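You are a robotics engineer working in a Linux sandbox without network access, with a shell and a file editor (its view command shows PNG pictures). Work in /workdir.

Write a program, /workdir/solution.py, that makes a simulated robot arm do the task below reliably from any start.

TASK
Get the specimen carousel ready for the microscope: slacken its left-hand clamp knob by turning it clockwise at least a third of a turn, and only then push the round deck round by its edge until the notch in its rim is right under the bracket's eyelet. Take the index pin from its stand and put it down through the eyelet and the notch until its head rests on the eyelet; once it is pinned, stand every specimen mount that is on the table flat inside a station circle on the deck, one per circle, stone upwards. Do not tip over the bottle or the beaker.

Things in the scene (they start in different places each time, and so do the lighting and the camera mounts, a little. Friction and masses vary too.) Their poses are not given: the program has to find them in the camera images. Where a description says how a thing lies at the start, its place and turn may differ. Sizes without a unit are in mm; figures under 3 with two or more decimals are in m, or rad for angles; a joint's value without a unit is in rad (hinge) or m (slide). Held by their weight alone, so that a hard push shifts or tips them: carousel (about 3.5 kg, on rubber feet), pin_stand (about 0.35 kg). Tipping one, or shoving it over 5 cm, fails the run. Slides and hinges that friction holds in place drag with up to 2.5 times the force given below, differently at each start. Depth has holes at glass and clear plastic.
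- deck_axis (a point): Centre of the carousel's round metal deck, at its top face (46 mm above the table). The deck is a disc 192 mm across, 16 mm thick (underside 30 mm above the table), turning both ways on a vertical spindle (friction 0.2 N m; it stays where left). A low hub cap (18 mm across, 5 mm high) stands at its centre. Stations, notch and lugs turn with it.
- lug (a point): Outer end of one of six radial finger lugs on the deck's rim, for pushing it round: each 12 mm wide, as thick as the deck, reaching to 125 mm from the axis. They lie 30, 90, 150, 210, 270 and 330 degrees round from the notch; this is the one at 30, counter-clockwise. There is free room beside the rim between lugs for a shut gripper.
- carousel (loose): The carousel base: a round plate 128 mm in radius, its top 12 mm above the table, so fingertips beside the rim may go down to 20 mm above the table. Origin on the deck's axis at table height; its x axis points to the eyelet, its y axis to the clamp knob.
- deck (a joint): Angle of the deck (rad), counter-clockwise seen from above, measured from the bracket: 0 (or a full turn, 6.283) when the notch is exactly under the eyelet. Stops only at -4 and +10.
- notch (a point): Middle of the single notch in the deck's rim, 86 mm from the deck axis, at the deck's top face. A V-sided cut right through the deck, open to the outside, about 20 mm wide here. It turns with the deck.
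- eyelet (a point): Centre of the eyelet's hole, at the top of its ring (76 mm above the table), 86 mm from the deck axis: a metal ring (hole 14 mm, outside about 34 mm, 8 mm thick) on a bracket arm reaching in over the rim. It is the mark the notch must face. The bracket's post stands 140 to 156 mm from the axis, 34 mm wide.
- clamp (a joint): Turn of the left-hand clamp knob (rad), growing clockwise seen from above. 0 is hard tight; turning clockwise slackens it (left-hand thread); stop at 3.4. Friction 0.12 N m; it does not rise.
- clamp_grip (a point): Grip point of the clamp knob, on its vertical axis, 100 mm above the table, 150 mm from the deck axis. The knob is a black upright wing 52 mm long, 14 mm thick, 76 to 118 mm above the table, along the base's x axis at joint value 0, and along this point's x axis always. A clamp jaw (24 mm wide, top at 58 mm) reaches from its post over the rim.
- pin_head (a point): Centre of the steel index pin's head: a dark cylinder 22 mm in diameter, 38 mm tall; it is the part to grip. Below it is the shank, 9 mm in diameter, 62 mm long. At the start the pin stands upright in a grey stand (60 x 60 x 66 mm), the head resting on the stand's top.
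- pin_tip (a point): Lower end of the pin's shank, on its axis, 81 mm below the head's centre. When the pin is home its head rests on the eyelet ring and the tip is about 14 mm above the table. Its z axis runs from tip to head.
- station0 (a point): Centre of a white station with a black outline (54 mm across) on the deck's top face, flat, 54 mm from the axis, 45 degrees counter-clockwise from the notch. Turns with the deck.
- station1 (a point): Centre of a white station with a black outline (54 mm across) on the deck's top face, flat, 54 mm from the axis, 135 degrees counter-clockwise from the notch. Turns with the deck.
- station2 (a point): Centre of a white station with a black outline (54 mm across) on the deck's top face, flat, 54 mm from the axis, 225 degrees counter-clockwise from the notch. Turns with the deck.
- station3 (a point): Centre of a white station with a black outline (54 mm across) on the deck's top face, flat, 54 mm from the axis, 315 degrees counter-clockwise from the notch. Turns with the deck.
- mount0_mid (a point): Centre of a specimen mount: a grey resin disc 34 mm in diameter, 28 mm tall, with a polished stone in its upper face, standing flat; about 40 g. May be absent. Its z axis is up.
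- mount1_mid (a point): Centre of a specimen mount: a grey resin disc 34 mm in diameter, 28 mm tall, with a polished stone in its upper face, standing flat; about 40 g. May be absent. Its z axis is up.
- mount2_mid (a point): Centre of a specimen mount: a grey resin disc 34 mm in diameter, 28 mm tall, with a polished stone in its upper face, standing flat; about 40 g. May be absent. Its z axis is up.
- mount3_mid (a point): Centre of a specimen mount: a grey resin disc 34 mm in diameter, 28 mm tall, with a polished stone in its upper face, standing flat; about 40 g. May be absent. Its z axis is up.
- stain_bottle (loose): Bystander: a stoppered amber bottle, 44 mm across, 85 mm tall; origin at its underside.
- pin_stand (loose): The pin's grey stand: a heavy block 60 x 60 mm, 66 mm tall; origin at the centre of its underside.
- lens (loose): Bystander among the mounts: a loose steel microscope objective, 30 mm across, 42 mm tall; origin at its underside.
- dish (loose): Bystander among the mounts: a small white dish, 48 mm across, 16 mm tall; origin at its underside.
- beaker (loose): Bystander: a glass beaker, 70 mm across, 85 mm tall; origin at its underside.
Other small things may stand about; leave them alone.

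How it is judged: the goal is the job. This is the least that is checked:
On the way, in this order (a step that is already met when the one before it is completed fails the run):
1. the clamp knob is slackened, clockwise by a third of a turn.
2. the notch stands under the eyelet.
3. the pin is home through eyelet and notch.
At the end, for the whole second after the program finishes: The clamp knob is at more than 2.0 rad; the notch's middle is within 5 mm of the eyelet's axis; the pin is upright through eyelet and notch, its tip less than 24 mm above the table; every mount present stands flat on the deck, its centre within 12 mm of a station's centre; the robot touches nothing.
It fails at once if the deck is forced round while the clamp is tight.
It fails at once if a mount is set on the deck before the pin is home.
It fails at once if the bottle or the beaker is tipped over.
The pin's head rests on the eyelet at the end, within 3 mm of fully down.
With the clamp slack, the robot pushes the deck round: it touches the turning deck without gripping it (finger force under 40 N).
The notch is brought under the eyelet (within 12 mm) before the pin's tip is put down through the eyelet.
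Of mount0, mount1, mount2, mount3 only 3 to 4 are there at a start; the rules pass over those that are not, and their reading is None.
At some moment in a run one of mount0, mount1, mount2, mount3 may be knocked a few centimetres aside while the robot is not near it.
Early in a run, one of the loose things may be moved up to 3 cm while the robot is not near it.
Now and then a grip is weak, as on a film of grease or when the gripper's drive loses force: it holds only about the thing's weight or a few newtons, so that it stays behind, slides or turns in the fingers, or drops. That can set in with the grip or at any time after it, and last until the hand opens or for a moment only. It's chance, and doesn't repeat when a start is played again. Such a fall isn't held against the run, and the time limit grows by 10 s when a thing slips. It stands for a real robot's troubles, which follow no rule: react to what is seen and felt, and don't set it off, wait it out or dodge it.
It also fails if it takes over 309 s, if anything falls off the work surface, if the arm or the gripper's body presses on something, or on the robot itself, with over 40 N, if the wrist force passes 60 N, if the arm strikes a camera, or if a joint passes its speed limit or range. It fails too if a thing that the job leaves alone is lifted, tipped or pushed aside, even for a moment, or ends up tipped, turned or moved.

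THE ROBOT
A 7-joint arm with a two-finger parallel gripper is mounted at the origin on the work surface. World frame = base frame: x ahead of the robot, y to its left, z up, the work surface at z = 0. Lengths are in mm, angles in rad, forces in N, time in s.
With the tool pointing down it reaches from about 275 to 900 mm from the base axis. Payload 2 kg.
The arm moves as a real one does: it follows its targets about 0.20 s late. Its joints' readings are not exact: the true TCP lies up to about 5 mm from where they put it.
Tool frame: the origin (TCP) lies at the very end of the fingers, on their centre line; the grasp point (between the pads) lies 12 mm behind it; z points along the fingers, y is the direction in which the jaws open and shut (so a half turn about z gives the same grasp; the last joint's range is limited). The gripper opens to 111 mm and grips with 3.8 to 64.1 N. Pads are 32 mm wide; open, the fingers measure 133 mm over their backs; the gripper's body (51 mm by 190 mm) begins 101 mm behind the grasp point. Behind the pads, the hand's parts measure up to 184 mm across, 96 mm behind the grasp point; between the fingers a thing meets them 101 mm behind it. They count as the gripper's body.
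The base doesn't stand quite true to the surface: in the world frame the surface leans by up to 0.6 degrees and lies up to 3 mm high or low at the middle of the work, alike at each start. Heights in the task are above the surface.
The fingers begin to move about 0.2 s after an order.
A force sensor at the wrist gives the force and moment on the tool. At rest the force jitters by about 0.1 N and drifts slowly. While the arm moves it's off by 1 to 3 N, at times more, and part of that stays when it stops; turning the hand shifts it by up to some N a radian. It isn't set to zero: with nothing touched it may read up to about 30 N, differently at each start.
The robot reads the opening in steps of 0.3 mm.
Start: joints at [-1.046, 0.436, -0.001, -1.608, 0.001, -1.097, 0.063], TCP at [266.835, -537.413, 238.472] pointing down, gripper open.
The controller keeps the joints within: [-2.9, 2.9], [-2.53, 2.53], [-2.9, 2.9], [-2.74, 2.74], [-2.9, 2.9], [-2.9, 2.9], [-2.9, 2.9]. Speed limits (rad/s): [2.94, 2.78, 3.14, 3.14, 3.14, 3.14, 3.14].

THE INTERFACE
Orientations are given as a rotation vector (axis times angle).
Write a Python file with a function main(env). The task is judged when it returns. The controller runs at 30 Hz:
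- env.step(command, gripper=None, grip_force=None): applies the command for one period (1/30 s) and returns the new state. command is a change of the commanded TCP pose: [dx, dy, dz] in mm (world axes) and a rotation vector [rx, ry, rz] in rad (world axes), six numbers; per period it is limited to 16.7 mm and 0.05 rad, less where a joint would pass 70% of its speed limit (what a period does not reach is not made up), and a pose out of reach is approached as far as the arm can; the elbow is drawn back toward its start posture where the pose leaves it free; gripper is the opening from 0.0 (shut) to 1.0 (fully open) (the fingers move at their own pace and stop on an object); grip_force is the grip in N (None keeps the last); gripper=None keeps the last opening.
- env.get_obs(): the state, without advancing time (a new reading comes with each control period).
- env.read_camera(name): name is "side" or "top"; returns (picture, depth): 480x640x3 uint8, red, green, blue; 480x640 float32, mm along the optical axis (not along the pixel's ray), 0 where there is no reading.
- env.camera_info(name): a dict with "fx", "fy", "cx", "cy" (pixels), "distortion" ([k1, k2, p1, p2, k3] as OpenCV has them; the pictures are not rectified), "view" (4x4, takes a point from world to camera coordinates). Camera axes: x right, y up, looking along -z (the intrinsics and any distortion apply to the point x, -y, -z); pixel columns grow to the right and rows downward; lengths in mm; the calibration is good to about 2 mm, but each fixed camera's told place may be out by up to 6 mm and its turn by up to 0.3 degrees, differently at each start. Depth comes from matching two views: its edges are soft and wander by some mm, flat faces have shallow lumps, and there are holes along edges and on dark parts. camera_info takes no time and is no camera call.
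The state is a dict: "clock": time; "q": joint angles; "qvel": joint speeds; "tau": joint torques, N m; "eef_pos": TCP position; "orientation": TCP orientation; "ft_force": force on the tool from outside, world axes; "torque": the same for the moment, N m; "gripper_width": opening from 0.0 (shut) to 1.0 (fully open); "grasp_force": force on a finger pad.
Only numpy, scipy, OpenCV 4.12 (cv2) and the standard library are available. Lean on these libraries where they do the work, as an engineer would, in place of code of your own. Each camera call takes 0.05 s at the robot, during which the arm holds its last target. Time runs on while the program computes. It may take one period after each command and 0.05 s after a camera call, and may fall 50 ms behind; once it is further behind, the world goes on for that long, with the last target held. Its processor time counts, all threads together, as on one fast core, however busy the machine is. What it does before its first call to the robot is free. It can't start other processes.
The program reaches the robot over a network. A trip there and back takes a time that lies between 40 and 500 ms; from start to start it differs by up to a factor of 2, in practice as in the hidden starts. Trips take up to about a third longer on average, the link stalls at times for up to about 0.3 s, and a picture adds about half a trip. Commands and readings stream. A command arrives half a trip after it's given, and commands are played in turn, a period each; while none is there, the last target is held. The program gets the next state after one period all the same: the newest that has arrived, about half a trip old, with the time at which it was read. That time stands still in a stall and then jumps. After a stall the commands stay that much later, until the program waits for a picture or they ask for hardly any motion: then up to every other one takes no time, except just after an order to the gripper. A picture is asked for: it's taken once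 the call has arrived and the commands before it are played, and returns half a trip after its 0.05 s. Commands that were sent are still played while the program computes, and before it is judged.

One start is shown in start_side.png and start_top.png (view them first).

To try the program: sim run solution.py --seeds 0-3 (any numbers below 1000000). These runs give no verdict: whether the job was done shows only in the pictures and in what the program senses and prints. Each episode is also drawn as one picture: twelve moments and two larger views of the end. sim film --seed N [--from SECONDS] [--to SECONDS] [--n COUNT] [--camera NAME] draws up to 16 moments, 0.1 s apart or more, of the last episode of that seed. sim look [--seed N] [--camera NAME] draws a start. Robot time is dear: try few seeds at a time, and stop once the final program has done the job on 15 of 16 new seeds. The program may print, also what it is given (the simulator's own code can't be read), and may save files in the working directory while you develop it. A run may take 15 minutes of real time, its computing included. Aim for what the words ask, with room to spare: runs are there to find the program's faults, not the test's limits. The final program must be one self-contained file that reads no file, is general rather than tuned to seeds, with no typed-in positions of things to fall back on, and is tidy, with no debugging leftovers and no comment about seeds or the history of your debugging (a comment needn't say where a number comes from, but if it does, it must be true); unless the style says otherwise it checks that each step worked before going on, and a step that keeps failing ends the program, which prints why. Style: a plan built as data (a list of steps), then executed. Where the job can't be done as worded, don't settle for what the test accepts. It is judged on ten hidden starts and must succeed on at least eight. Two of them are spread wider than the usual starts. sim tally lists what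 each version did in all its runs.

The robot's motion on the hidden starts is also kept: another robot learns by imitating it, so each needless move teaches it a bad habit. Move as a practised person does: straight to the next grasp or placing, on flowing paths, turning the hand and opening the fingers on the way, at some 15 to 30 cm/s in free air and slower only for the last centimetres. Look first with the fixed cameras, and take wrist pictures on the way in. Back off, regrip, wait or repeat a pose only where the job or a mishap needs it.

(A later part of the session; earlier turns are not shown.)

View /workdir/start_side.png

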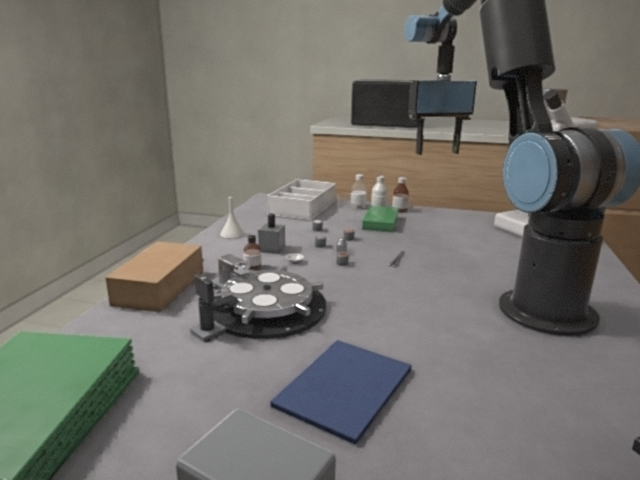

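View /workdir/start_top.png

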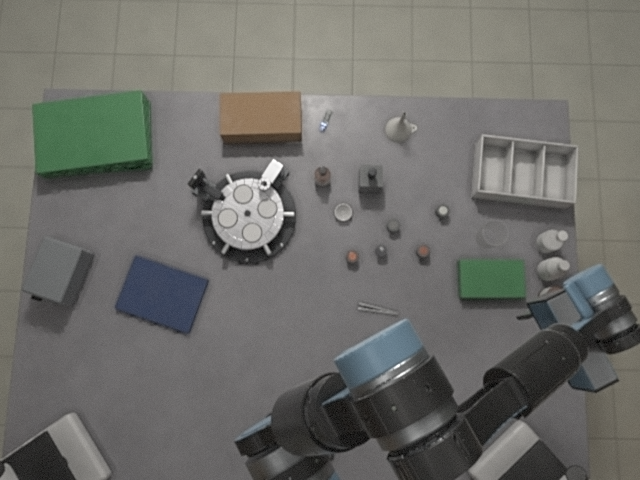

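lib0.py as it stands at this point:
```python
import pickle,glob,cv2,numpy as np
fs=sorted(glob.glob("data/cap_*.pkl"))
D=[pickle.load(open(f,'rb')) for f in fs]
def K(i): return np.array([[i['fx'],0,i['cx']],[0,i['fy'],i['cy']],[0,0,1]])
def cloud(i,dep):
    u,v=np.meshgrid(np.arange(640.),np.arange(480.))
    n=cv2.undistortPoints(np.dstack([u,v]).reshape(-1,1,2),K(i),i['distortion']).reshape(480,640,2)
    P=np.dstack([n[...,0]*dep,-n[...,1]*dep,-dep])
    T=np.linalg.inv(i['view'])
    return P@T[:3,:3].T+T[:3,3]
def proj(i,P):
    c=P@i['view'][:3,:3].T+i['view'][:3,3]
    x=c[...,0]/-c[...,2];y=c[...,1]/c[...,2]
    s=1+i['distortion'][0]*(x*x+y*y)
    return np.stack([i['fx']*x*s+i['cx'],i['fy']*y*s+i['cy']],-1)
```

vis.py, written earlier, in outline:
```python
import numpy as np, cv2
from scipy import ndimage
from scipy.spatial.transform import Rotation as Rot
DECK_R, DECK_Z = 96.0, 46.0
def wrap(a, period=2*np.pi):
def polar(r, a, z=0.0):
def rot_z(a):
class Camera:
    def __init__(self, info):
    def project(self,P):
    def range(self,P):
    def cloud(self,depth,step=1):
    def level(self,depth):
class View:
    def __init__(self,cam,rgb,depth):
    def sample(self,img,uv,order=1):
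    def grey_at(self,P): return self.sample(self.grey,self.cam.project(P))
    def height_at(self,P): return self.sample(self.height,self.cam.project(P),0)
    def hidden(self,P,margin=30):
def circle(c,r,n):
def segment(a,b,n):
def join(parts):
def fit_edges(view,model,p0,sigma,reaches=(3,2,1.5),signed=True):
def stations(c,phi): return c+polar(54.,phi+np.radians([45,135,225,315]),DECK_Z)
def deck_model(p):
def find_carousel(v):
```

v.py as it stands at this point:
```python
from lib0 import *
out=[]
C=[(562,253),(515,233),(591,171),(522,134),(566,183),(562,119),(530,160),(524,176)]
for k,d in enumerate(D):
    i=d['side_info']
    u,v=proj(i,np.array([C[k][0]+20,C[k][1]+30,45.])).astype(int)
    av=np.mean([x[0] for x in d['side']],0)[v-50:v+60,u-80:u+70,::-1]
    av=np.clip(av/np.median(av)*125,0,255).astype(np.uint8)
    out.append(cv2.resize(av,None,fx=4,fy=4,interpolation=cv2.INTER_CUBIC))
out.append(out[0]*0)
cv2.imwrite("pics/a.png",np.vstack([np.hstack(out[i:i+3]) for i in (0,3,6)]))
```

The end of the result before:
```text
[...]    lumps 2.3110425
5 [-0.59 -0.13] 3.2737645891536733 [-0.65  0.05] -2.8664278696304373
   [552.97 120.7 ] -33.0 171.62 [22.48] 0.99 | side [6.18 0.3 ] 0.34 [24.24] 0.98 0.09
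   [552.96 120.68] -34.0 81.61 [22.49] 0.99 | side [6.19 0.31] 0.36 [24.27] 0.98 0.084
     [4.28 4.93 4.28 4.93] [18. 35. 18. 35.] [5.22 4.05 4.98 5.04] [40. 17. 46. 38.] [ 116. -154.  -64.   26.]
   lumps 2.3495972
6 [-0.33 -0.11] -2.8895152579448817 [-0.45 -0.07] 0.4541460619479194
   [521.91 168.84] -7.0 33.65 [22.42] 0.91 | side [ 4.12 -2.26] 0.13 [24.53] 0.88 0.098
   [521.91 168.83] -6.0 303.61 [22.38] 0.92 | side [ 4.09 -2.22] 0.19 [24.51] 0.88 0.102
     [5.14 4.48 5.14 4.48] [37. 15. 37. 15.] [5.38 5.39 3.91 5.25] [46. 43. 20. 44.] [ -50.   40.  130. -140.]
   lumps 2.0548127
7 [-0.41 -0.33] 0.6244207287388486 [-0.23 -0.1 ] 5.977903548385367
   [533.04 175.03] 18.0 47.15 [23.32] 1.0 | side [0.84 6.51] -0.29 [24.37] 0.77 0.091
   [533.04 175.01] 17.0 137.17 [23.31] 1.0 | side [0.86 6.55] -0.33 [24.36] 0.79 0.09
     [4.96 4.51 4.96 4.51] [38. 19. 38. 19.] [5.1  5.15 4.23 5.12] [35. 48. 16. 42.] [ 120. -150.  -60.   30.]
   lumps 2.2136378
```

```bash
cd /workdir; cat > t2.py <<'E'
from lib0 import D
from vis import *
import pickle
np.set_printoptions(precision=2,suppress=True,linewidth=200)
R=pickle.load(open('data/R.pkl','rb'))
rows=[]
def fr(c,th,part): 
    return part[0]@rot_z(th).T+c, part[1]@rot_z(th).T
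for k,d in enumerate(D):
    ct,cs=Camera(d['top_info']),Camera(d['side_info'])
    ct.level(d['top'][0][1]);cs.level(d['side'][0][1])
    c,th,p,p2=R[k]
    cs.pos[:2]-=p2[:2]-p[:2]
    v=View(ct,*d['top'][0]);s=View(cs,*d['side'][0])
    arm=lambda q: fr(c,q[0],join([segment((105,-q[1],76),(152,-q[1],76),16),segment((152,q[1],76),(105,q[1],76),16)]))
    a,qa,_=fit_edges(v,arm,[th,16],[.05,2],signed=False)
    def hole(q):
        P,T=circle(np.array([q[1],0,q[3]]),q[2],20);return fr(c,q[0],(P,-T))
    b,qb,_=fit_edges(v,hole,[th,86,6,74],[.05,2,1,.01],(2,1.5,1.5))
    dot=lambda q: fr(c,q[0],circle(np.array([0,q[1],119]),3.5,16))
    e,qe,_=fit_edges(v,dot,[a[0],150],[.05,2],(2,1.5,1.5))
    def post(q):
        ax=c+polar(150,q[0]+np.pi/2);l=np.cross(UP,ax-cs.pos);l/=np.linalg.norm(l)
        return join([segment(ax+l*q[1]+UP*50,ax+l*q[1]+UP*18,12),segment(ax-l*q[1]+UP*18,ax-l*q[1]+UP*50,12)])
    g,qg,_=fit_edges(s,post,[a[0],13],[.05,2],(3,2,1.5))
    def wing(q):
        ax=c+polar(150,q[0]+np.pi/2)
        pts=np.array([(x,y,z) for x in(-26,26) for y in (-7,7) for z in (76,118)],float)@rot_z(q[0]-q[1]).T+ax+UP*q[2]
        if wing.h is None: wing.h=cv2.convexHull(cs.project(pts).astype(np.float32),clockwise=False)[:,0].shape[0]; 
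        return pts
    l=np.cross(UP,c+polar(150,a[0]+np.pi/2)-cs.pos);l/=np.linalg.norm(l)
    def wing(q):
        ax=c+polar(150,q[0]+np.pi/2)
        return join([segment(ax+l*q[1]+UP*108,ax+l*q[1]+UP*86,12),segment(ax-l*q[1]+UP*86,ax-l*q[1]+UP*108,12)])
    w0=abs(l@polar(26,a[0]-.1))+abs(l@polar(7,a[0]-.1+np.pi/2))
    w,qw,_=fit_edges(s,wing,[a[0],w0],[.05,4],(4,2,1.5))
    print(k,'arm',np.degrees(a[0]).round(2),a[1:],round(qa,2),'hole',np.degrees(b[0]-a[0]).round(2),b[1:3],round(qb,2),'dot',np.degrees(e[0]-a[0]).round(2),e[1:],round(qe,2),'post',np.degrees(g[0]-a[0]).round(2),g[1:],round(qg,2),'wing',np.degrees(w[0]-a[0]).round(2),w[1:],round(qw,2))
    g=np.arange(-50,50,.5);X,Y=np.meshgrid(g,-g)
    col=[]
    for ctr in ((120,0,76),(0,150,118)):
        P=(np.dstack([X,Y,0*X])+ctr)@rot_z(a[0]).T+c
        uv=ct.project(P).astype(np.float32)
        im=cv2.remap(np.mean([x[0] for x in d['top']],0).astype(np.uint8)[...,::-1].copy(),uv[...,0],uv[...,1],cv2.INTER_CUBIC)
        if ctr[0]==0: im=cv2.convertScaleAbs(im,alpha=2)
        im[100,::4]=(0,0,255); im[::4,32 if ctr[0] else 100]=(0,0,255)
        col.append(im)
    rows.append(np.vstack(col))
cv2.imwrite('pics/a.png',np.hstack(rows))
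E
python3 t2.py
```

View /workdir/pics/a.png

```text
0 arm 17.53 [16.84] 0.97 hole 0.55 [85.86  4.63] 1.0 dot 0.23 [147.96] 0.69 post 0.34 [15.5] 0.58 wing 1.14 [27.66] 0.0
1 arm -24.8 [17.56] 1.0 hole 0.31 [85.71  5.62] 0.95 dot 0.15 [148.34] 0.69 post 1.53 [13.42] 0.33 wing 0.15 [21.4] 0.12
2 arm 7.67 [17.1] 0.94 hole 0.37 [86.03  5.33] 1.0 dot -0.47 [149.12] 0.56 post -0.01 [15.62] 0.67 wing -0.6 [27.13] 0.12
3 arm -5.48 [16.72] 1.0 hole 0.75 [85.27  5.79] 1.0 dot 0.32 [149.21] 0.5 post 0.83 [15.8] 0.79 wing 1.21 [27.59] 0.12
4 arm -26.61 [17.2] 1.0 hole 0.77 [85.33  6.73] 1.0 dot -0.34 [149.72] 0.44 post 1.47 [13.44] 0.29 wing 0.01 [19.21] 0.0
5 arm -34.88 [17.34] 1.0 hole -0.24 [85.53  4.51] 1.0 dot -0.25 [148.77] 0.56 post 1.88 [13.65] 0.33 wing 1.9 [19.42] 0.29
6 arm -7.66 [17.68] 1.0 hole 0.2 [87.15  4.51] 1.0 dot -0.7 [148.5] 0.69 post 0.3 [15.8] 0.42 wing 0.35 [24.71] 0.08
7 arm 17.45 [17.03] 1.0 hole 0.08 [86.12  5.48] 0.95 dot 0.39 [148.65] 0.62 post -0.06 [15.29] 0.58 wing -0.51 [30.65] 0.17
```

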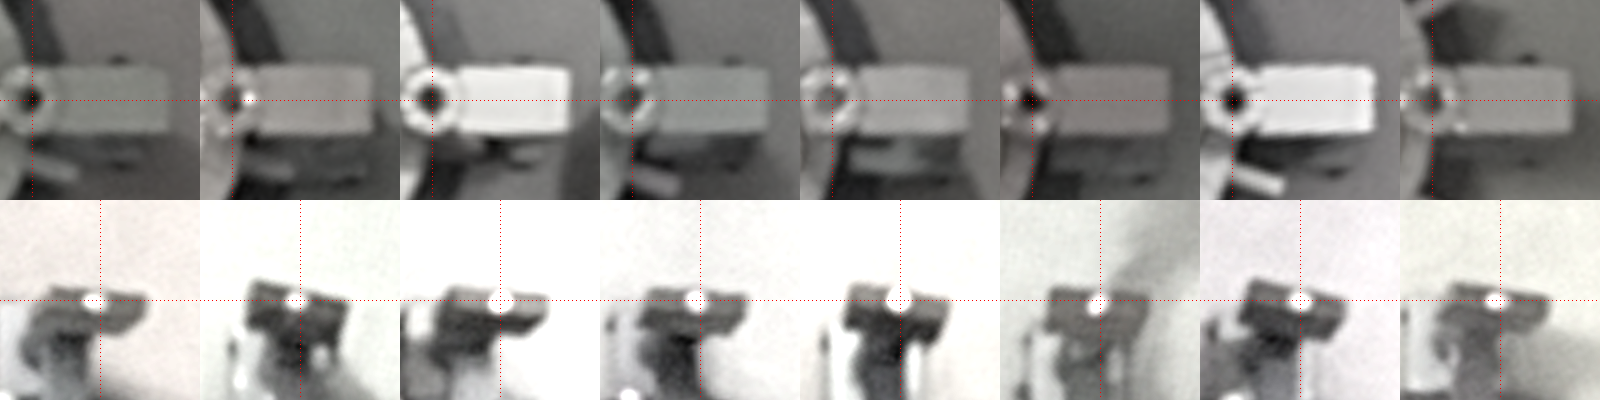

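```bash
cd /workdir; sed -i 's/ax+l\*q\[1\]/ax@@l*q[1]/g; s/ax-l\*q\[1\]/ax+l*q[1]/g; s/ax@@l/ax-l/g' t2.py; python3 t2.py
cat > t3.py <<'E'
from lib0 import D
from vis import *
import pickle
np.set_printoptions(precision=1,suppress=True,linewidth=200)
R=pickle.load(open('data/R.pkl','rb'))
rows=[]
for k,d in enumerate(D):
    ct,cs=Camera(d['top_info']),Camera(d['side_info'])
    ct.level(d['top'][0][1]);cs.level(d['side'][0][1])
    c,th,p,p2=R[k]
    cs.pos[:2]-=p2[:2]-p[:2]
    v=View(ct,*d['top'][0]);s=View(cs,*d['side'][0])
    ok=np.isfinite(v.height);h=np.nan_to_num(v.height)
    px=ct.f[0]/ct.pos[2]
    r=int(36*px);yy,xx=np.mgrid[-r:r+1,-r:r+1];rr=np.hypot(xx,yy)/px
    def mean(kern): 
        kern=kern.astype(np.float32);return cv2.filter2D(h,-1,kern)/np.maximum(cv2.filter2D(ok.astype(np.float32),-1,kern),1e-3)
    core,ring=mean(rr<11),mean((rr>24)&(rr<34))
    sc=core-ring
    pk=(sc==ndimage.maximum_filter(sc,9))&(sc>12)&(core<60)&(core>14)&(ring<12)&(np.hypot(v.xyz[...,0],v.xyz[...,1])<900)&ok&(v.xyz[...,0]>200)
    col=[]
    for i,j in zip(*np.nonzero(pk)):
        P=v.xyz[i,j].astype(float)
        if np.hypot(*(P-c)[:2])<140: continue
        near=ok&(np.hypot(v.xyz[...,0]-P[0],v.xyz[...,1]-P[1])<26)
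        w=np.clip(h[near]-ring[i,j]-6,0,None)
        print(k,P,'core',sc[i,j].round(1),'peak',(mean(rr<5)[i,j]-ring[i,j]).round(1),'ring',ring[i,j].round(1),'vol',(np.sum(h[near]-ring[i,j])/px**2/1000).round(1))
        P[2]=20
        a=cv2.getRectSubPix(v.rgb,(28,28),tuple(ct.project(P)));b=cv2.getRectSubPix(s.rgb,(28,28),tuple(cs.project(P)))
        col.append(cv2.resize(np.hstack([a,b])[...,::-1],None,fx=5,fy=5,interpolation=cv2.INTER_CUBIC))
    col=(col+[col[0]*0]*7)[:6]
    rows.append(np.hstack(col))
cv2.imwrite('pics/a.png',cv2.convertScaleAbs(np.vstack(rows),alpha=1.3))
E
python3 t3.py
```

View /workdir/pics/a.png

```text
0 arm 17.53 [16.84] 0.97 hole 0.55 [85.86  4.63] 1.0 dot 0.23 [147.96] 0.69 post 0.31 [11.29] 0.5 wing -0.04 [24.34] 1.0
1 arm -24.8 [17.56] 1.0 hole 0.31 [85.71  5.62] 0.95 dot 0.15 [148.34] 0.69 post -0.08 [11.99] 0.88 wing 0.4 [15.99] 0.96
2 arm 7.67 [17.1] 0.94 hole 0.37 [86.03  5.33] 1.0 dot -0.47 [149.12] 0.56 post -0.02 [11.21] 0.79 wing 0.06 [24.14] 0.96
3 arm -5.48 [16.72] 1.0 hole 0.75 [85.27  5.79] 1.0 dot 0.32 [149.21] 0.5 post 0.7 [10.68] 0.79 wing 0.82 [23.22] 0.96
4 arm -26.61 [17.2] 1.0 hole 0.77 [85.33  6.73] 1.0 dot -0.34 [149.72] 0.44 post -0.34 [12.18] 0.79 wing -0.09 [15.24] 0.96
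5 arm -34.88 [17.34] 1.0 hole -0.24 [85.53  4.51] 1.0 dot -0.25 [148.77] 0.56 post -0.13 [12.17] 0.71 wing 0.46 [14.67] 0.96
6 arm -7.66 [17.68] 1.0 hole 0.2 [87.15  4.51] 1.0 dot -0.7 [148.5] 0.69 post 0.31 [11.8] 0.96 wing 0.48 [20.9] 1.0
7 arm 17.45 [17.03] 1.0 hole 0.08 [86.12  5.48] 0.95 dot 0.39 [148.65] 0.62 post 0.03 [11.11] 0.83 wing -0.23 [24.11] 1.0
0 [ 608.1 -343.1   27.7] core 25.9 peak 28.2 ring 1.4 vol 24.6
0 [ 499.4 -236.9   29.1] core 26.2 peak 27.3 ring -0.2 vol 22.6
0 [ 422.6 -283.7   30.9] core 26.6 peak 28.3 ring -2.0 vol 27.2
0 [ 400.2 -192.    34.2] core 27.1 peak 29.5 ring 0.9 vol 24.5
0 [ 364.6 -366.    38.8] core 31.8 peak 36.3 ring -0.0 vol 25.8
1 [ 714.7 -471.    55. ] core 26.6 peak 37.2 ring 11.4 vol 14.1
1 [ 700.3 -469.6   56.9] core 26.7 peak 39.7 ring 11.2 vol 13.1
1 [ 663.3 -471.6   60.7] core 35.7 peak 44.6 ring 11.0 vol 13.6
1 [ 636.6 -281.8   31.5] core 26.2 peak 28.6 ring -1.1 vol 22.1
1 [ 537.8 -121.9   24.9] core 28.5 peak 32.0 ring -0.3 vol 26.9
1 [ 517.1 -400.4   39.1] core 31.4 peak 38.1 ring -0.0 vol 24.3
1 [ 459.5 -123.1   28.3] core 28.7 peak 31.7 ring -2.6 vol 25.8
1 [ 392.9 -263.5   25.8] core 26.5 peak 29.0 ring 1.7 vol 25.1
2 [ 746.9 -474.3   54.5] core 34.7 peak 41.6 ring 10.8 vol 17.2
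2 [ 658.3 -469.4   54.3] core 35.5 peak 42.3 ring 11.8 vol 14.8
2 [ 568.2 -150.5   21.6] core 22.9 peak 23.3 ring 1.1 vol 19.3
2 [ 518.  -388.7   25.8] core 27.5 peak 28.1 ring 0.6 vol 26.9
2 [503.2 -73.3  24.3] core 25.9 peak 26.3 ring -2.6 vol 23.8
2 [ 472.4 -302.1   30.3] core 26.8 peak 27.7 ring -0.1 vol 26.6
2 [ 460.1 -367.5   33.4] core 30.0 peak 33.7 ring 0.3 vol 19.5
3 [639.4  -8.1  20.8] core 25.5 peak 27.0 ring 0.9 vol 23.4
3 [ 546.  -166.3   19.2] core 25.4 peak 26.5 ring -2.9 vol 23.6
3 [494.1 -51.8  29.3] core 24.8 peak 24.6 ring 2.3 vol 22.5
3 [ 473.8 -125.7   32.5] core 28.6 peak 30.6 ring 1.0 vol 26.8
3 [ 424.2 -203.1   36.9] core 33.4 peak 38.8 ring -1.0 vol 24.4
4 [ 853.4 -262.8   64.4] core 48.5 peak 57.0 ring 8.8 vol 55.1
4 [ 729.7 -470.8   55. ] core 30.9 peak 37.4 ring 10.8 vol 19.0
4 [ 650.4 -591.3   45.5] core 28.7 peak 35.9 ring 12.0 vol 19.7
4 [637.1 -39.1  31.2] core 25.4 peak 25.6 ring -1.1 vol 24.1
4 [ 612.4 -309.7   28.4] core 26.6 peak 27.8 ring 1.0 vol 23.1
4 [530.1   7.5  37.4] core 28.9 peak 34.5 ring -1.7 vol 16.5
4 [ 472.2 -281.    24.9] core 27.3 peak 27.8 ring -1.1 vol 25.6
4 [ 463.  -216.4   24.3] core 27.9 peak 29.2 ring -2.2 vol 27.4
5 [ 694.9 -555.3   31.3] core 21.8 peak 27.0 ring 10.7 vol 14.8
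5 [ 648.5 -467.9   53.4] core 35.7 peak 44.1 ring 8.5 vol 16.6
5 [ 550.  -201.2   25.6] core 25.1 peak 25.2 ring -1.4 vol 26.4
5 [ 468.3 -101.    35.1] core 33.9 peak 36.6 ring 0.0 vol 27.6
5 [ 468.1 -287.9   30.8] core 26.3 peak 27.4 ring 1.7 vol 24.4
5 [ 465.3 -200.4   25.8] core 23.6 peak 26.7 ring -0.5 vol 19.4
5 [ 445.2 -386.    29.3] core 14.8 peak 15.9 ring 11.0 vol 8.7
5 [ 440.9 -548.6   34.2] core 14.8 peak 16.2 ring 11.6 vol 17.6
6 [ 760.9 -476.2   52.9] core 36.0 peak 42.6 ring 10.3 vol 14.2
6 [ 706.9 -474.3   54.2] core 31.6 peak 39.2 ring 11.5 vol 18.2
6 [525.  -28.3  40.6] core 33.0 peak 39.1 ring 0.6 vol 24.3
6 [451.5 -19.8  28. ] core 28.1 peak 29.5 ring 0.5 vol 29.7
6 [ 427.9 -241.8   32.6] core 28.7 peak 29.9 ring 0.9 vol 28.6
6 [ 419.4 -404.5   32.1] core 25.3 peak 27.3 ring 2.2 vol 23.3
6 [ 395.4 -177.2   23.7] core 25.8 peak 26.9 ring -2.0 vol 23.4
7 [603.1   1.7  27.7] core 24.8 peak 26.7 ring 1.6 vol 21.9
7 [534.3 -42.4  33.6] core 30.4 peak 33.6 ring 0.8 vol 28.2
7 [ 506.4 -199.6   35. ] core 29.6 peak 36.7 ring -0.3 vol 20.0
7 [ 471.4 -246.3   19.9] core 25.1 peak 28.7 ring 0.0 vol 24.0
7 [ 445.7 -147.3   23.6] core 27.1 peak 26.8 ring 2.7 vol 26.8
7 [ 373.9 -552.7   25.5] core 15.1 peak 19.2 ring 10.9 vol 90.1
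```

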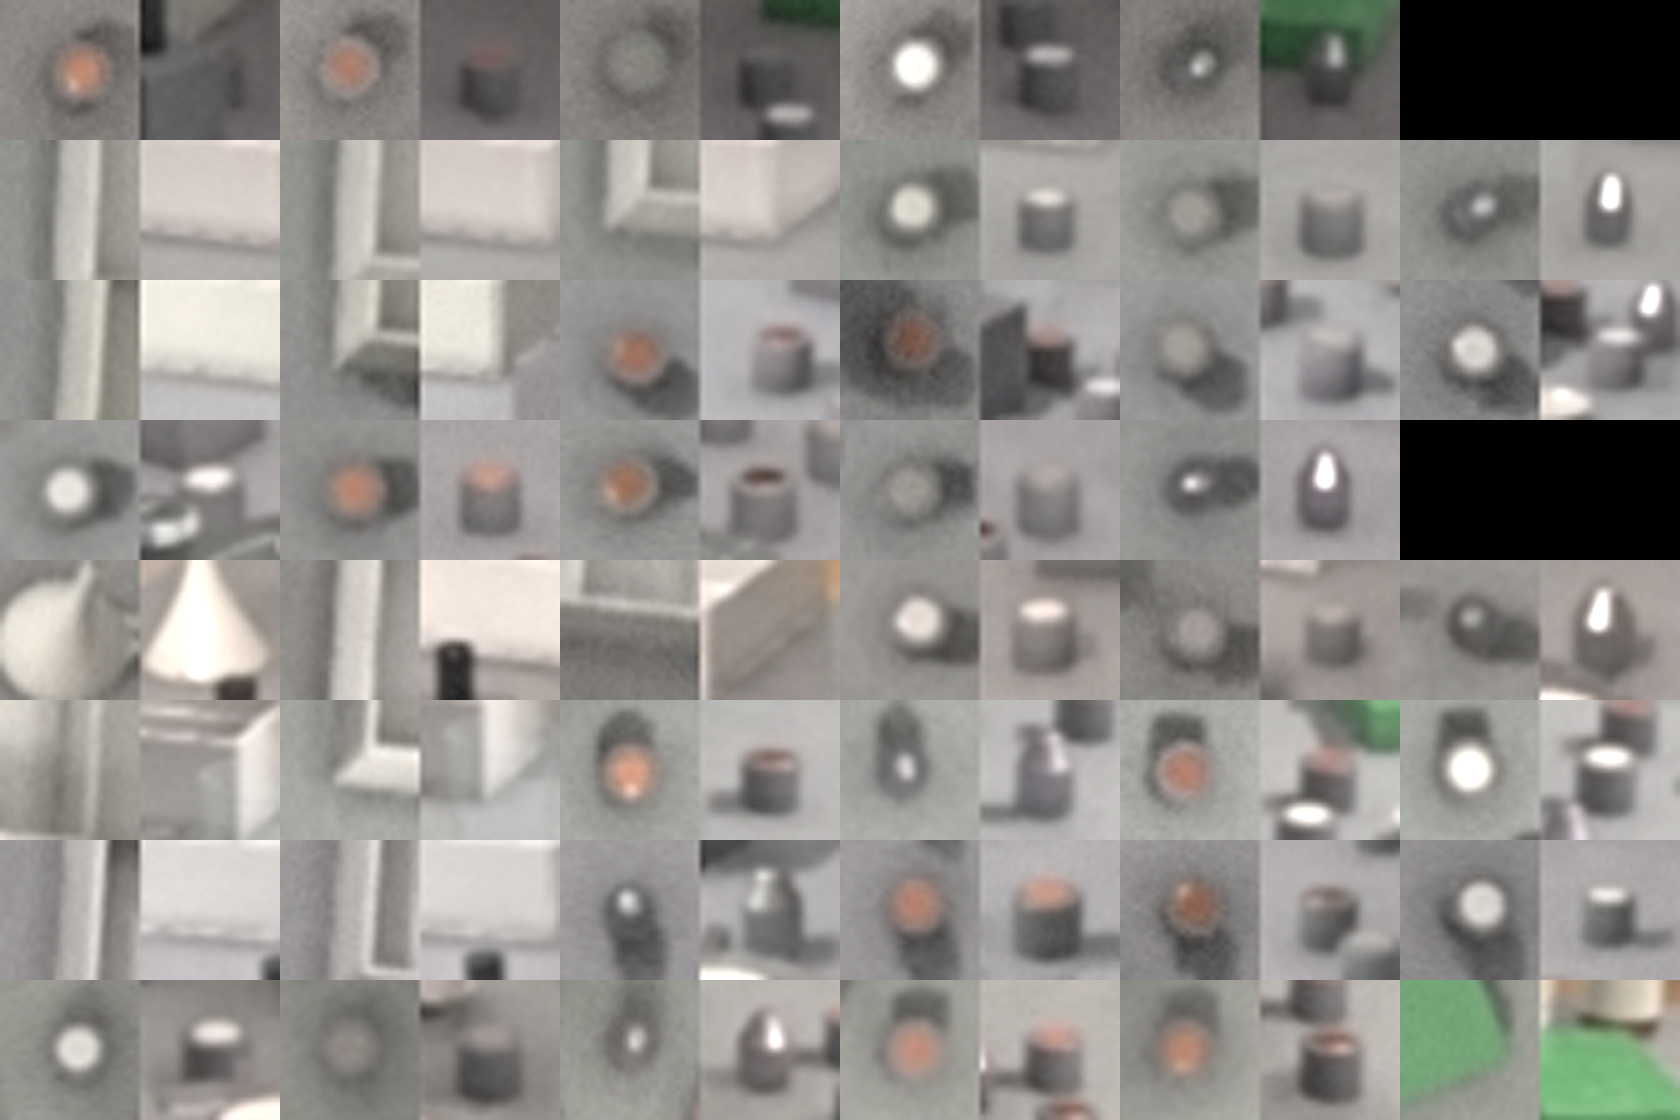

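```bash
cd /workdir; cat > exp1.py <<'E'
import sys;sys.path.insert(0,'/workdir')
import pickle,time
from vis import *
class Rec:
    def __init__(s,env): s.e=env;s.log=[];s.pics=[];s.marks=[];s.extra={}
    def step(s,c,gripper=None,grip_force=None):
        o=s.e.step(c,gripper=gripper,grip_force=grip_force);s.log.append((np.array(c),gripper,grip_force,o));return o
    def get_obs(s): return s.e.get_obs()
    def camera_info(s,n): return s.e.camera_info(n)
    def read_camera(s,n):
        r=s.e.read_camera(n);s.pics.append((n,len(s.log),s.e.get_obs(),r));return r
    def save(s,tag):
        pickle.dump(dict(log=s.log,pics=s.pics,marks=s.marks,extra=s.extra,info={n:s.e.camera_info(n) for n in('top','side')}),open('data/%s_%d.pkl'%(tag,time.time_ns()),'wb'))
def main(env):
    env=Rec(env)
    ct,cs=Camera(env.camera_info('top')),Camera(env.camera_info('side'))
    a=env.read_camera('top');b=env.read_camera('side')
    pt=ct.level(a[1]);ps=cs.level(b[1])
    v=View(ct,*a);s=View(cs,*b)
    c,th,p,q,sd,x=find_carousel(v)
    p2=fit_edges(s,deck_model,p,[10,10,.05,2],(7,4,2,1.5))[0]
    pl=(pt+ps)/2
    knob=c+polar(150,th+np.pi/2,pl@[550,300,1]);knob[:2]+=(p2[:2]-p[:2])/2
    o=env.get_obs();R=Rot.from_rotvec(o['orientation']).as_matrix()
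    cur=np.r_[o['eef_pos'],np.arctan2(R[1,0],R[0,0])]
    def mv(t,T,g=None,f=None):
        nonlocal cur
        env.marks.append(len(env.log))
        n=int(T*30);u=np.linspace(0,1,n+1);u=u*u*(3-2*u);d=np.array(t)-cur
        for du in np.diff(u): o=env.step(np.r_[d[:3]*du,0,0,d[3]*du],gripper=g,grip_force=f)
        cur=np.array(t,float);return o
    yaw=th-.1+np.pi
    az=np.arctan2(knob[1],knob[0])
    if az-yaw<-2.8: yaw-=np.pi
    print(knob,th,az-yaw)
    mv(np.r_[knob+UP*140,yaw],5.0,.45,5)
    mv(cur,.6);env.read_camera('side');env.read_camera('top')
    mv(np.r_[knob+UP*90,yaw],1.2);mv(cur,.6);env.read_camera('side')
    o=mv(cur,1.5,0,5);print(o['gripper_width']*111,o['ft_force'])
    n=polar(1,yaw+np.pi/2)
    k0=cur.copy()
    mv(k0+np.r_[n*3,0],1);mv(cur,.6);mv(k0-np.r_[n*3,0],2);mv(cur,.6);mv(k0,1)
    mv(cur,1,0,20)
    mv(k0+np.r_[n*1.5,0],1);mv(cur,.6);mv(k0,1)
    mv(cur-[0,0,0,.6],1.5);mv(cur,.6)
    mv(cur,1,.45)
    mv(cur+[0,0,60,0],1.);mv(cur+[-150,0,0,0],1.2,0);mv(cur,.6);env.read_camera('side');env.read_camera('top')
    env.save('e1')
E
sim run exp1.py --seeds 0-1
cat > show.py <<'E'
import pickle,glob,sys,numpy as np,cv2
def plot(rows,marks,fn,W=1600,H=170):
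    im=np.full((H*len(rows),W,3),255,np.uint8)
    for r,(name,Y) in enumerate(rows):
        Y=np.array(Y,float).reshape(len(Y),-1);lo,hi=Y.min(),Y.max()+1e-6
        x=np.linspace(0,W-1,len(Y))
        for m in marks:
            if 0<=m<len(Y): cv2.line(im,(int(x[m]),r*H),(int(x[m]),r*H+H),(215,215,215))
        if lo<0<hi: y0=int(r*H+H-5-(0-lo)/(hi-lo)*(H-10));cv2.line(im,(0,y0),(W,y0),(190,190,190))
        for j in range(Y.shape[1]):
            cv2.polylines(im,[np.c_[x,r*H+H-5-(Y[:,j]-lo)/(hi-lo)*(H-10)].astype(np.int32)],False,[(0,0,220),(0,160,0),(220,0,0),(0,0,0),(200,0,200),(0,160,200),(160,160,0)][j])
        cv2.putText(im,"%s [%.2f %.2f]"%(name,lo,hi),(5,r*H+14),0,.5,(0,0,0));cv2.line(im,(0,r*H),(W,r*H),(0,0,0))
    cv2.imwrite(fn,im)
E
cat > v.py <<'E'
from show import *
for f,fn in zip(sorted(glob.glob('data/e1*')),'ab'):
    d=pickle.load(open(f,'rb'));L=d['log'];g=lambda k:np.array([l[3][k] for l in L])
    cmd=np.cumsum([l[0][:3] for l in L],0)+d['pics'][0][2]['eef_pos']
    s=130;e=-70
    F=g('ft_force')-g('ft_force')[165]
    plot([('pos-cmd',np.clip(g('eef_pos')-cmd,-3,3)[s:e]),('xy',(g('eef_pos')-g('eef_pos')[220])[s:e,:2].clip(-5,5)),('F',F[s:e]),('T',(g('torque')-g('torque')[165])[s:e]),('w',g('gripper_width')[s:e]*111),('gf',g('grasp_force')[s:e])],[m-s for m in d['marks']],'pics/%s.png'%fn)
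    print(g('q')[[0,165,-1]].round(2), (g('eef_pos')-cmd)[[165,215,-1]].round(2))
    cv2.imwrite('pics/%s2.png'%fn,np.vstack([np.hstack([d['pics'][i][3][0][...,::-1] for i in r]) for r in((2,3),(5,6))]))
E
python3 v.py
```

View /workdir/pics/a.png

View /workdir/pics/b.png

View /workdir/pics/a2.png

```text
seed 0: ran (27.12 s, 0.07 s of it while the program computed)
  peaks (forces smoothed over 0.04 s; joint_speed as a share of its limit): {'wrist_N': 12.57, 'joint_speed': 0.17}
  printed:
    [567.50646625 358.25640636  -1.75401408] -0.4363323129985819 -2.042156646255179
    16.972477064220186 [ 10.28380264  12.79319141 -25.72556515]
seed 1: ran (26.49 s, 0.1 s of it while the program computed)
  peaks (forces smoothed over 0.04 s; joint_speed as a share of its limit): {'wrist_N': 14.51, 'joint_speed': 0.2}
  printed:
    [510.44044091 394.05335511   1.23087438] 0.3316125578789224 -2.7157803170022574
    14.596330275229358 [  2.78669718 -20.90089465  -4.26957157]
seed 0 drawn, picture: /workdir/pics/film_10_0.png
seed 1 drawn, picture: /workdir/pics/film_10_1.png
2 run
[[-1.05  0.44 -0.   -1.61  0.   -1.1   0.06]
 [ 0.41  0.55  0.45 -1.7  -0.28 -0.96 -2.41]
 [ 0.94  0.44 -0.06 -1.86  0.03 -0.84 -1.9 ]] [[-0.28 -0.85  0.75]
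 [-0.4  -0.39  0.52]
 [ 0.78 -0.46  0.06]]
[[-1.05  0.44 -0.   -1.61  0.   -1.1   0.06]
 [ 0.35  0.6   0.41 -1.62 -0.27 -0.99 -1.76]
 [ 0.81  0.46 -0.05 -1.82  0.03 -0.85 -1.25]] [[-0.2  -0.73  0.74]
 [-0.87 -0.56  0.43]
 [ 1.57  0.43  0.7 ]]
```

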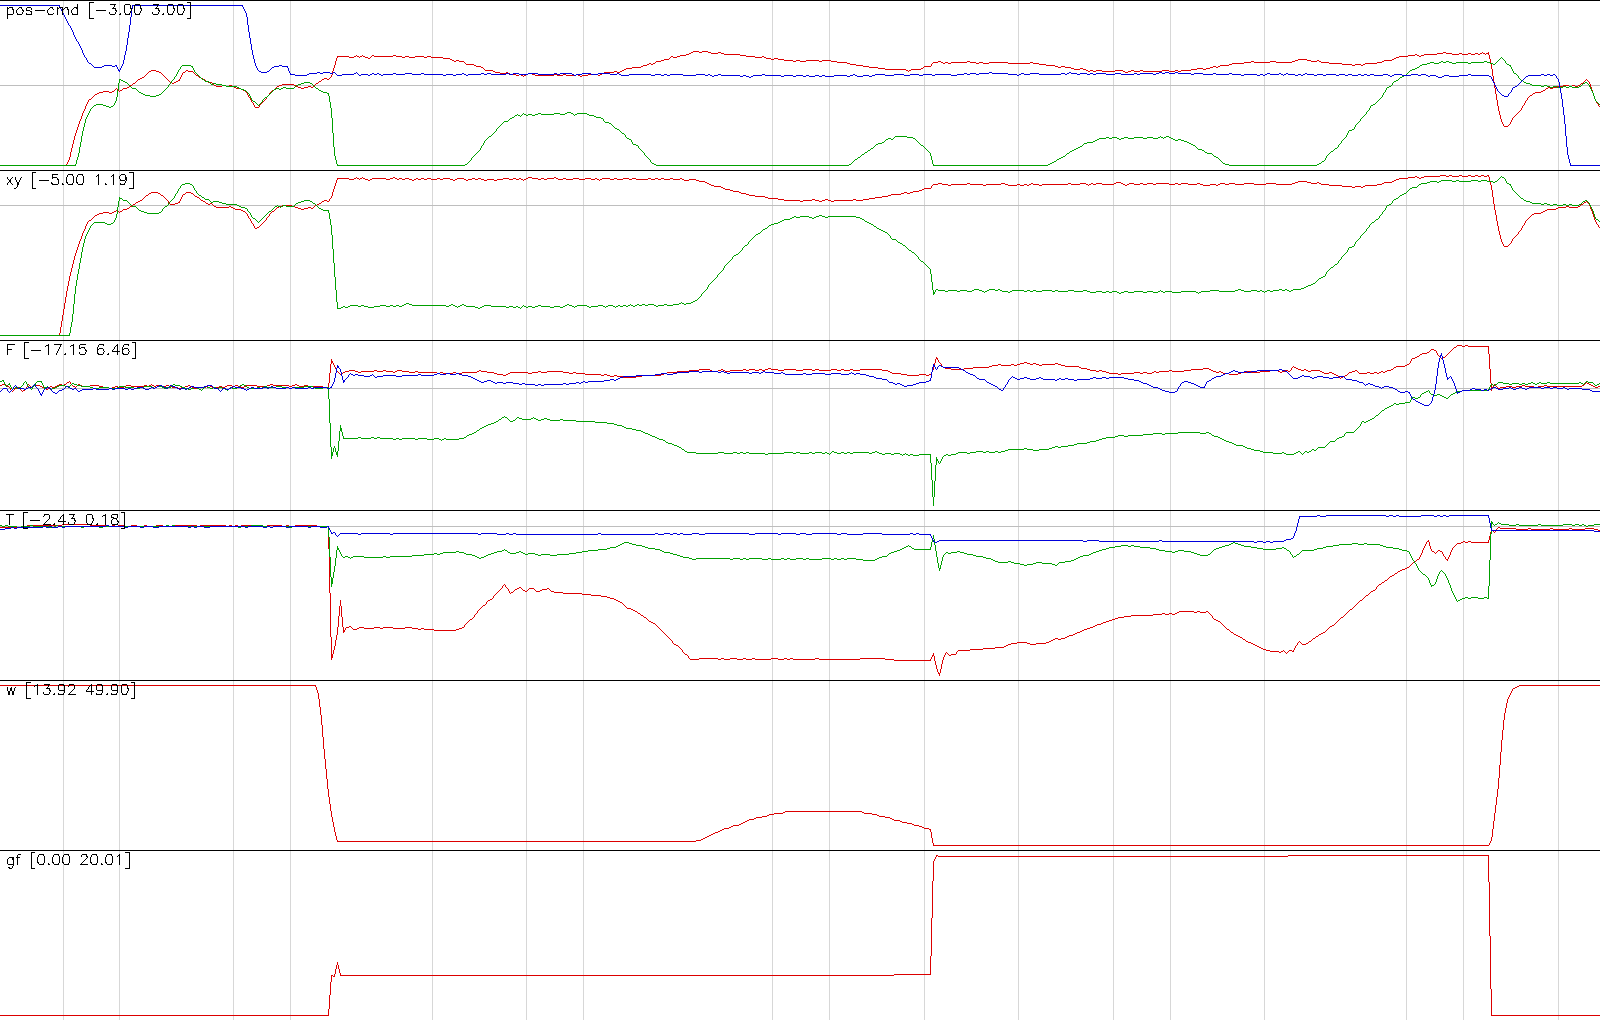

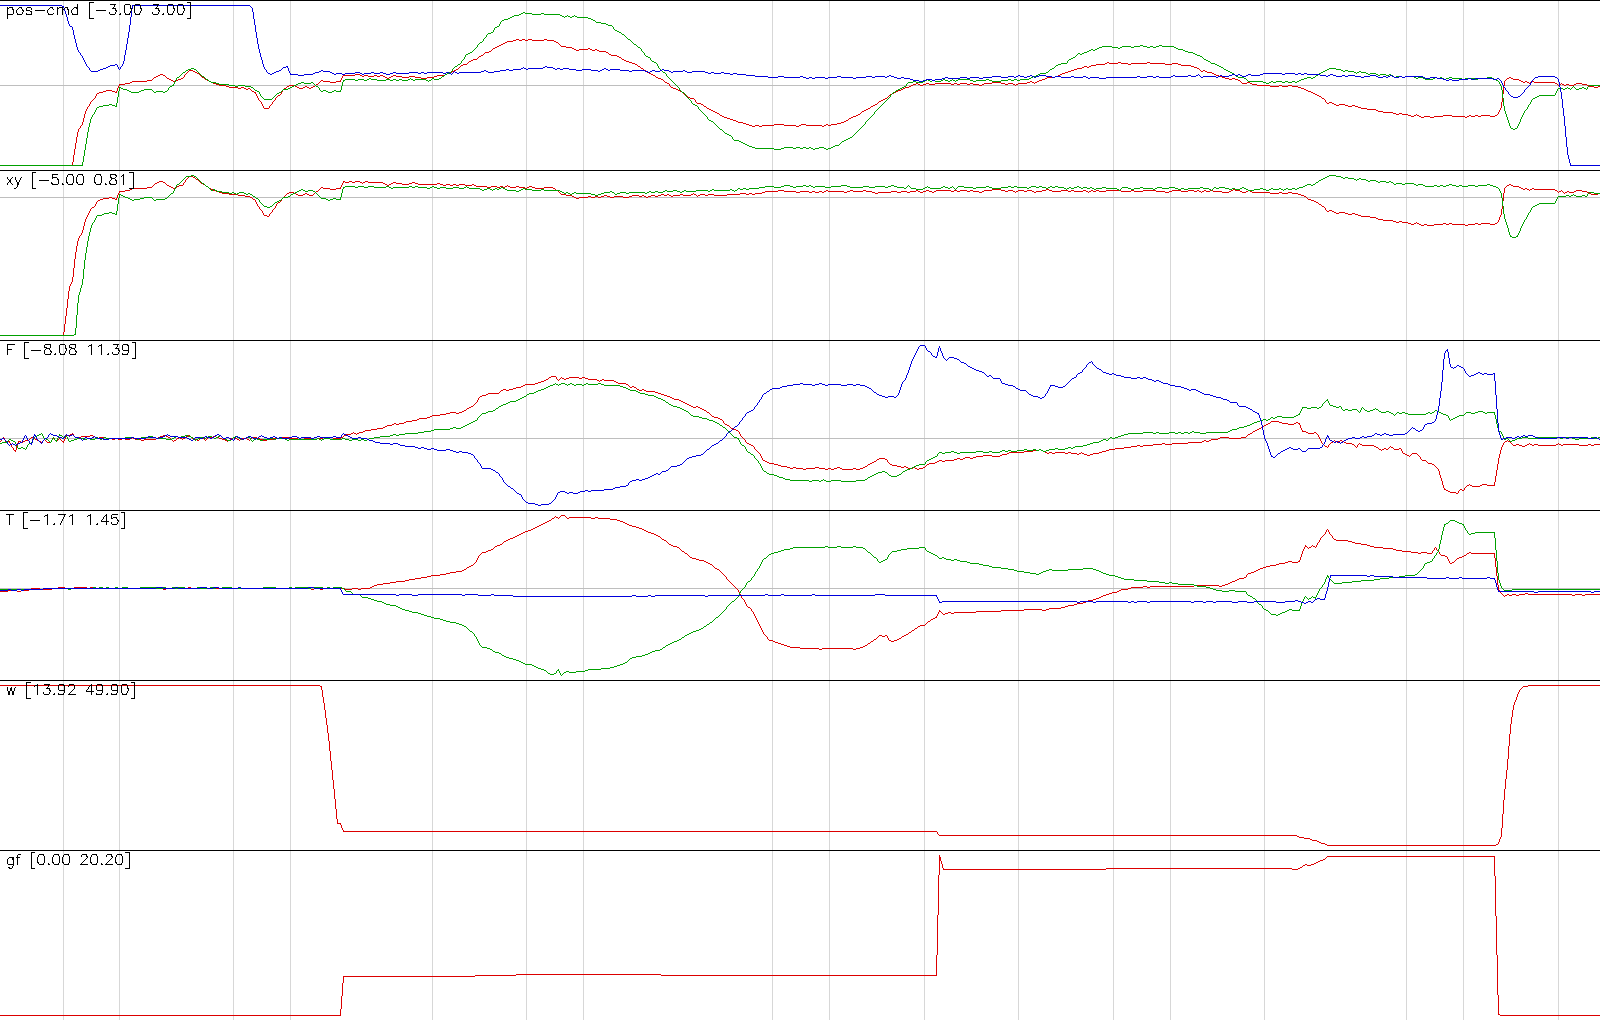

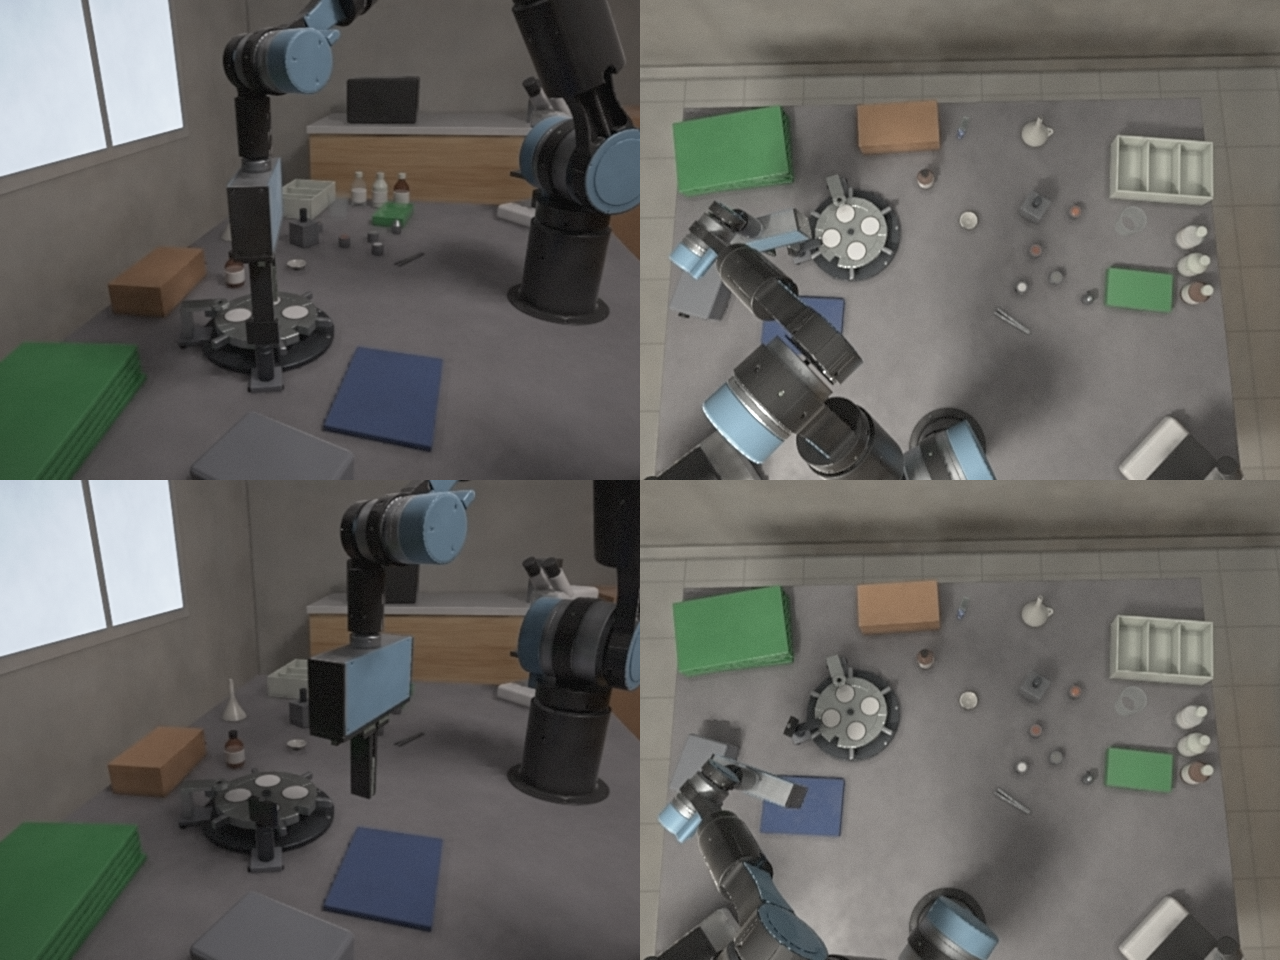

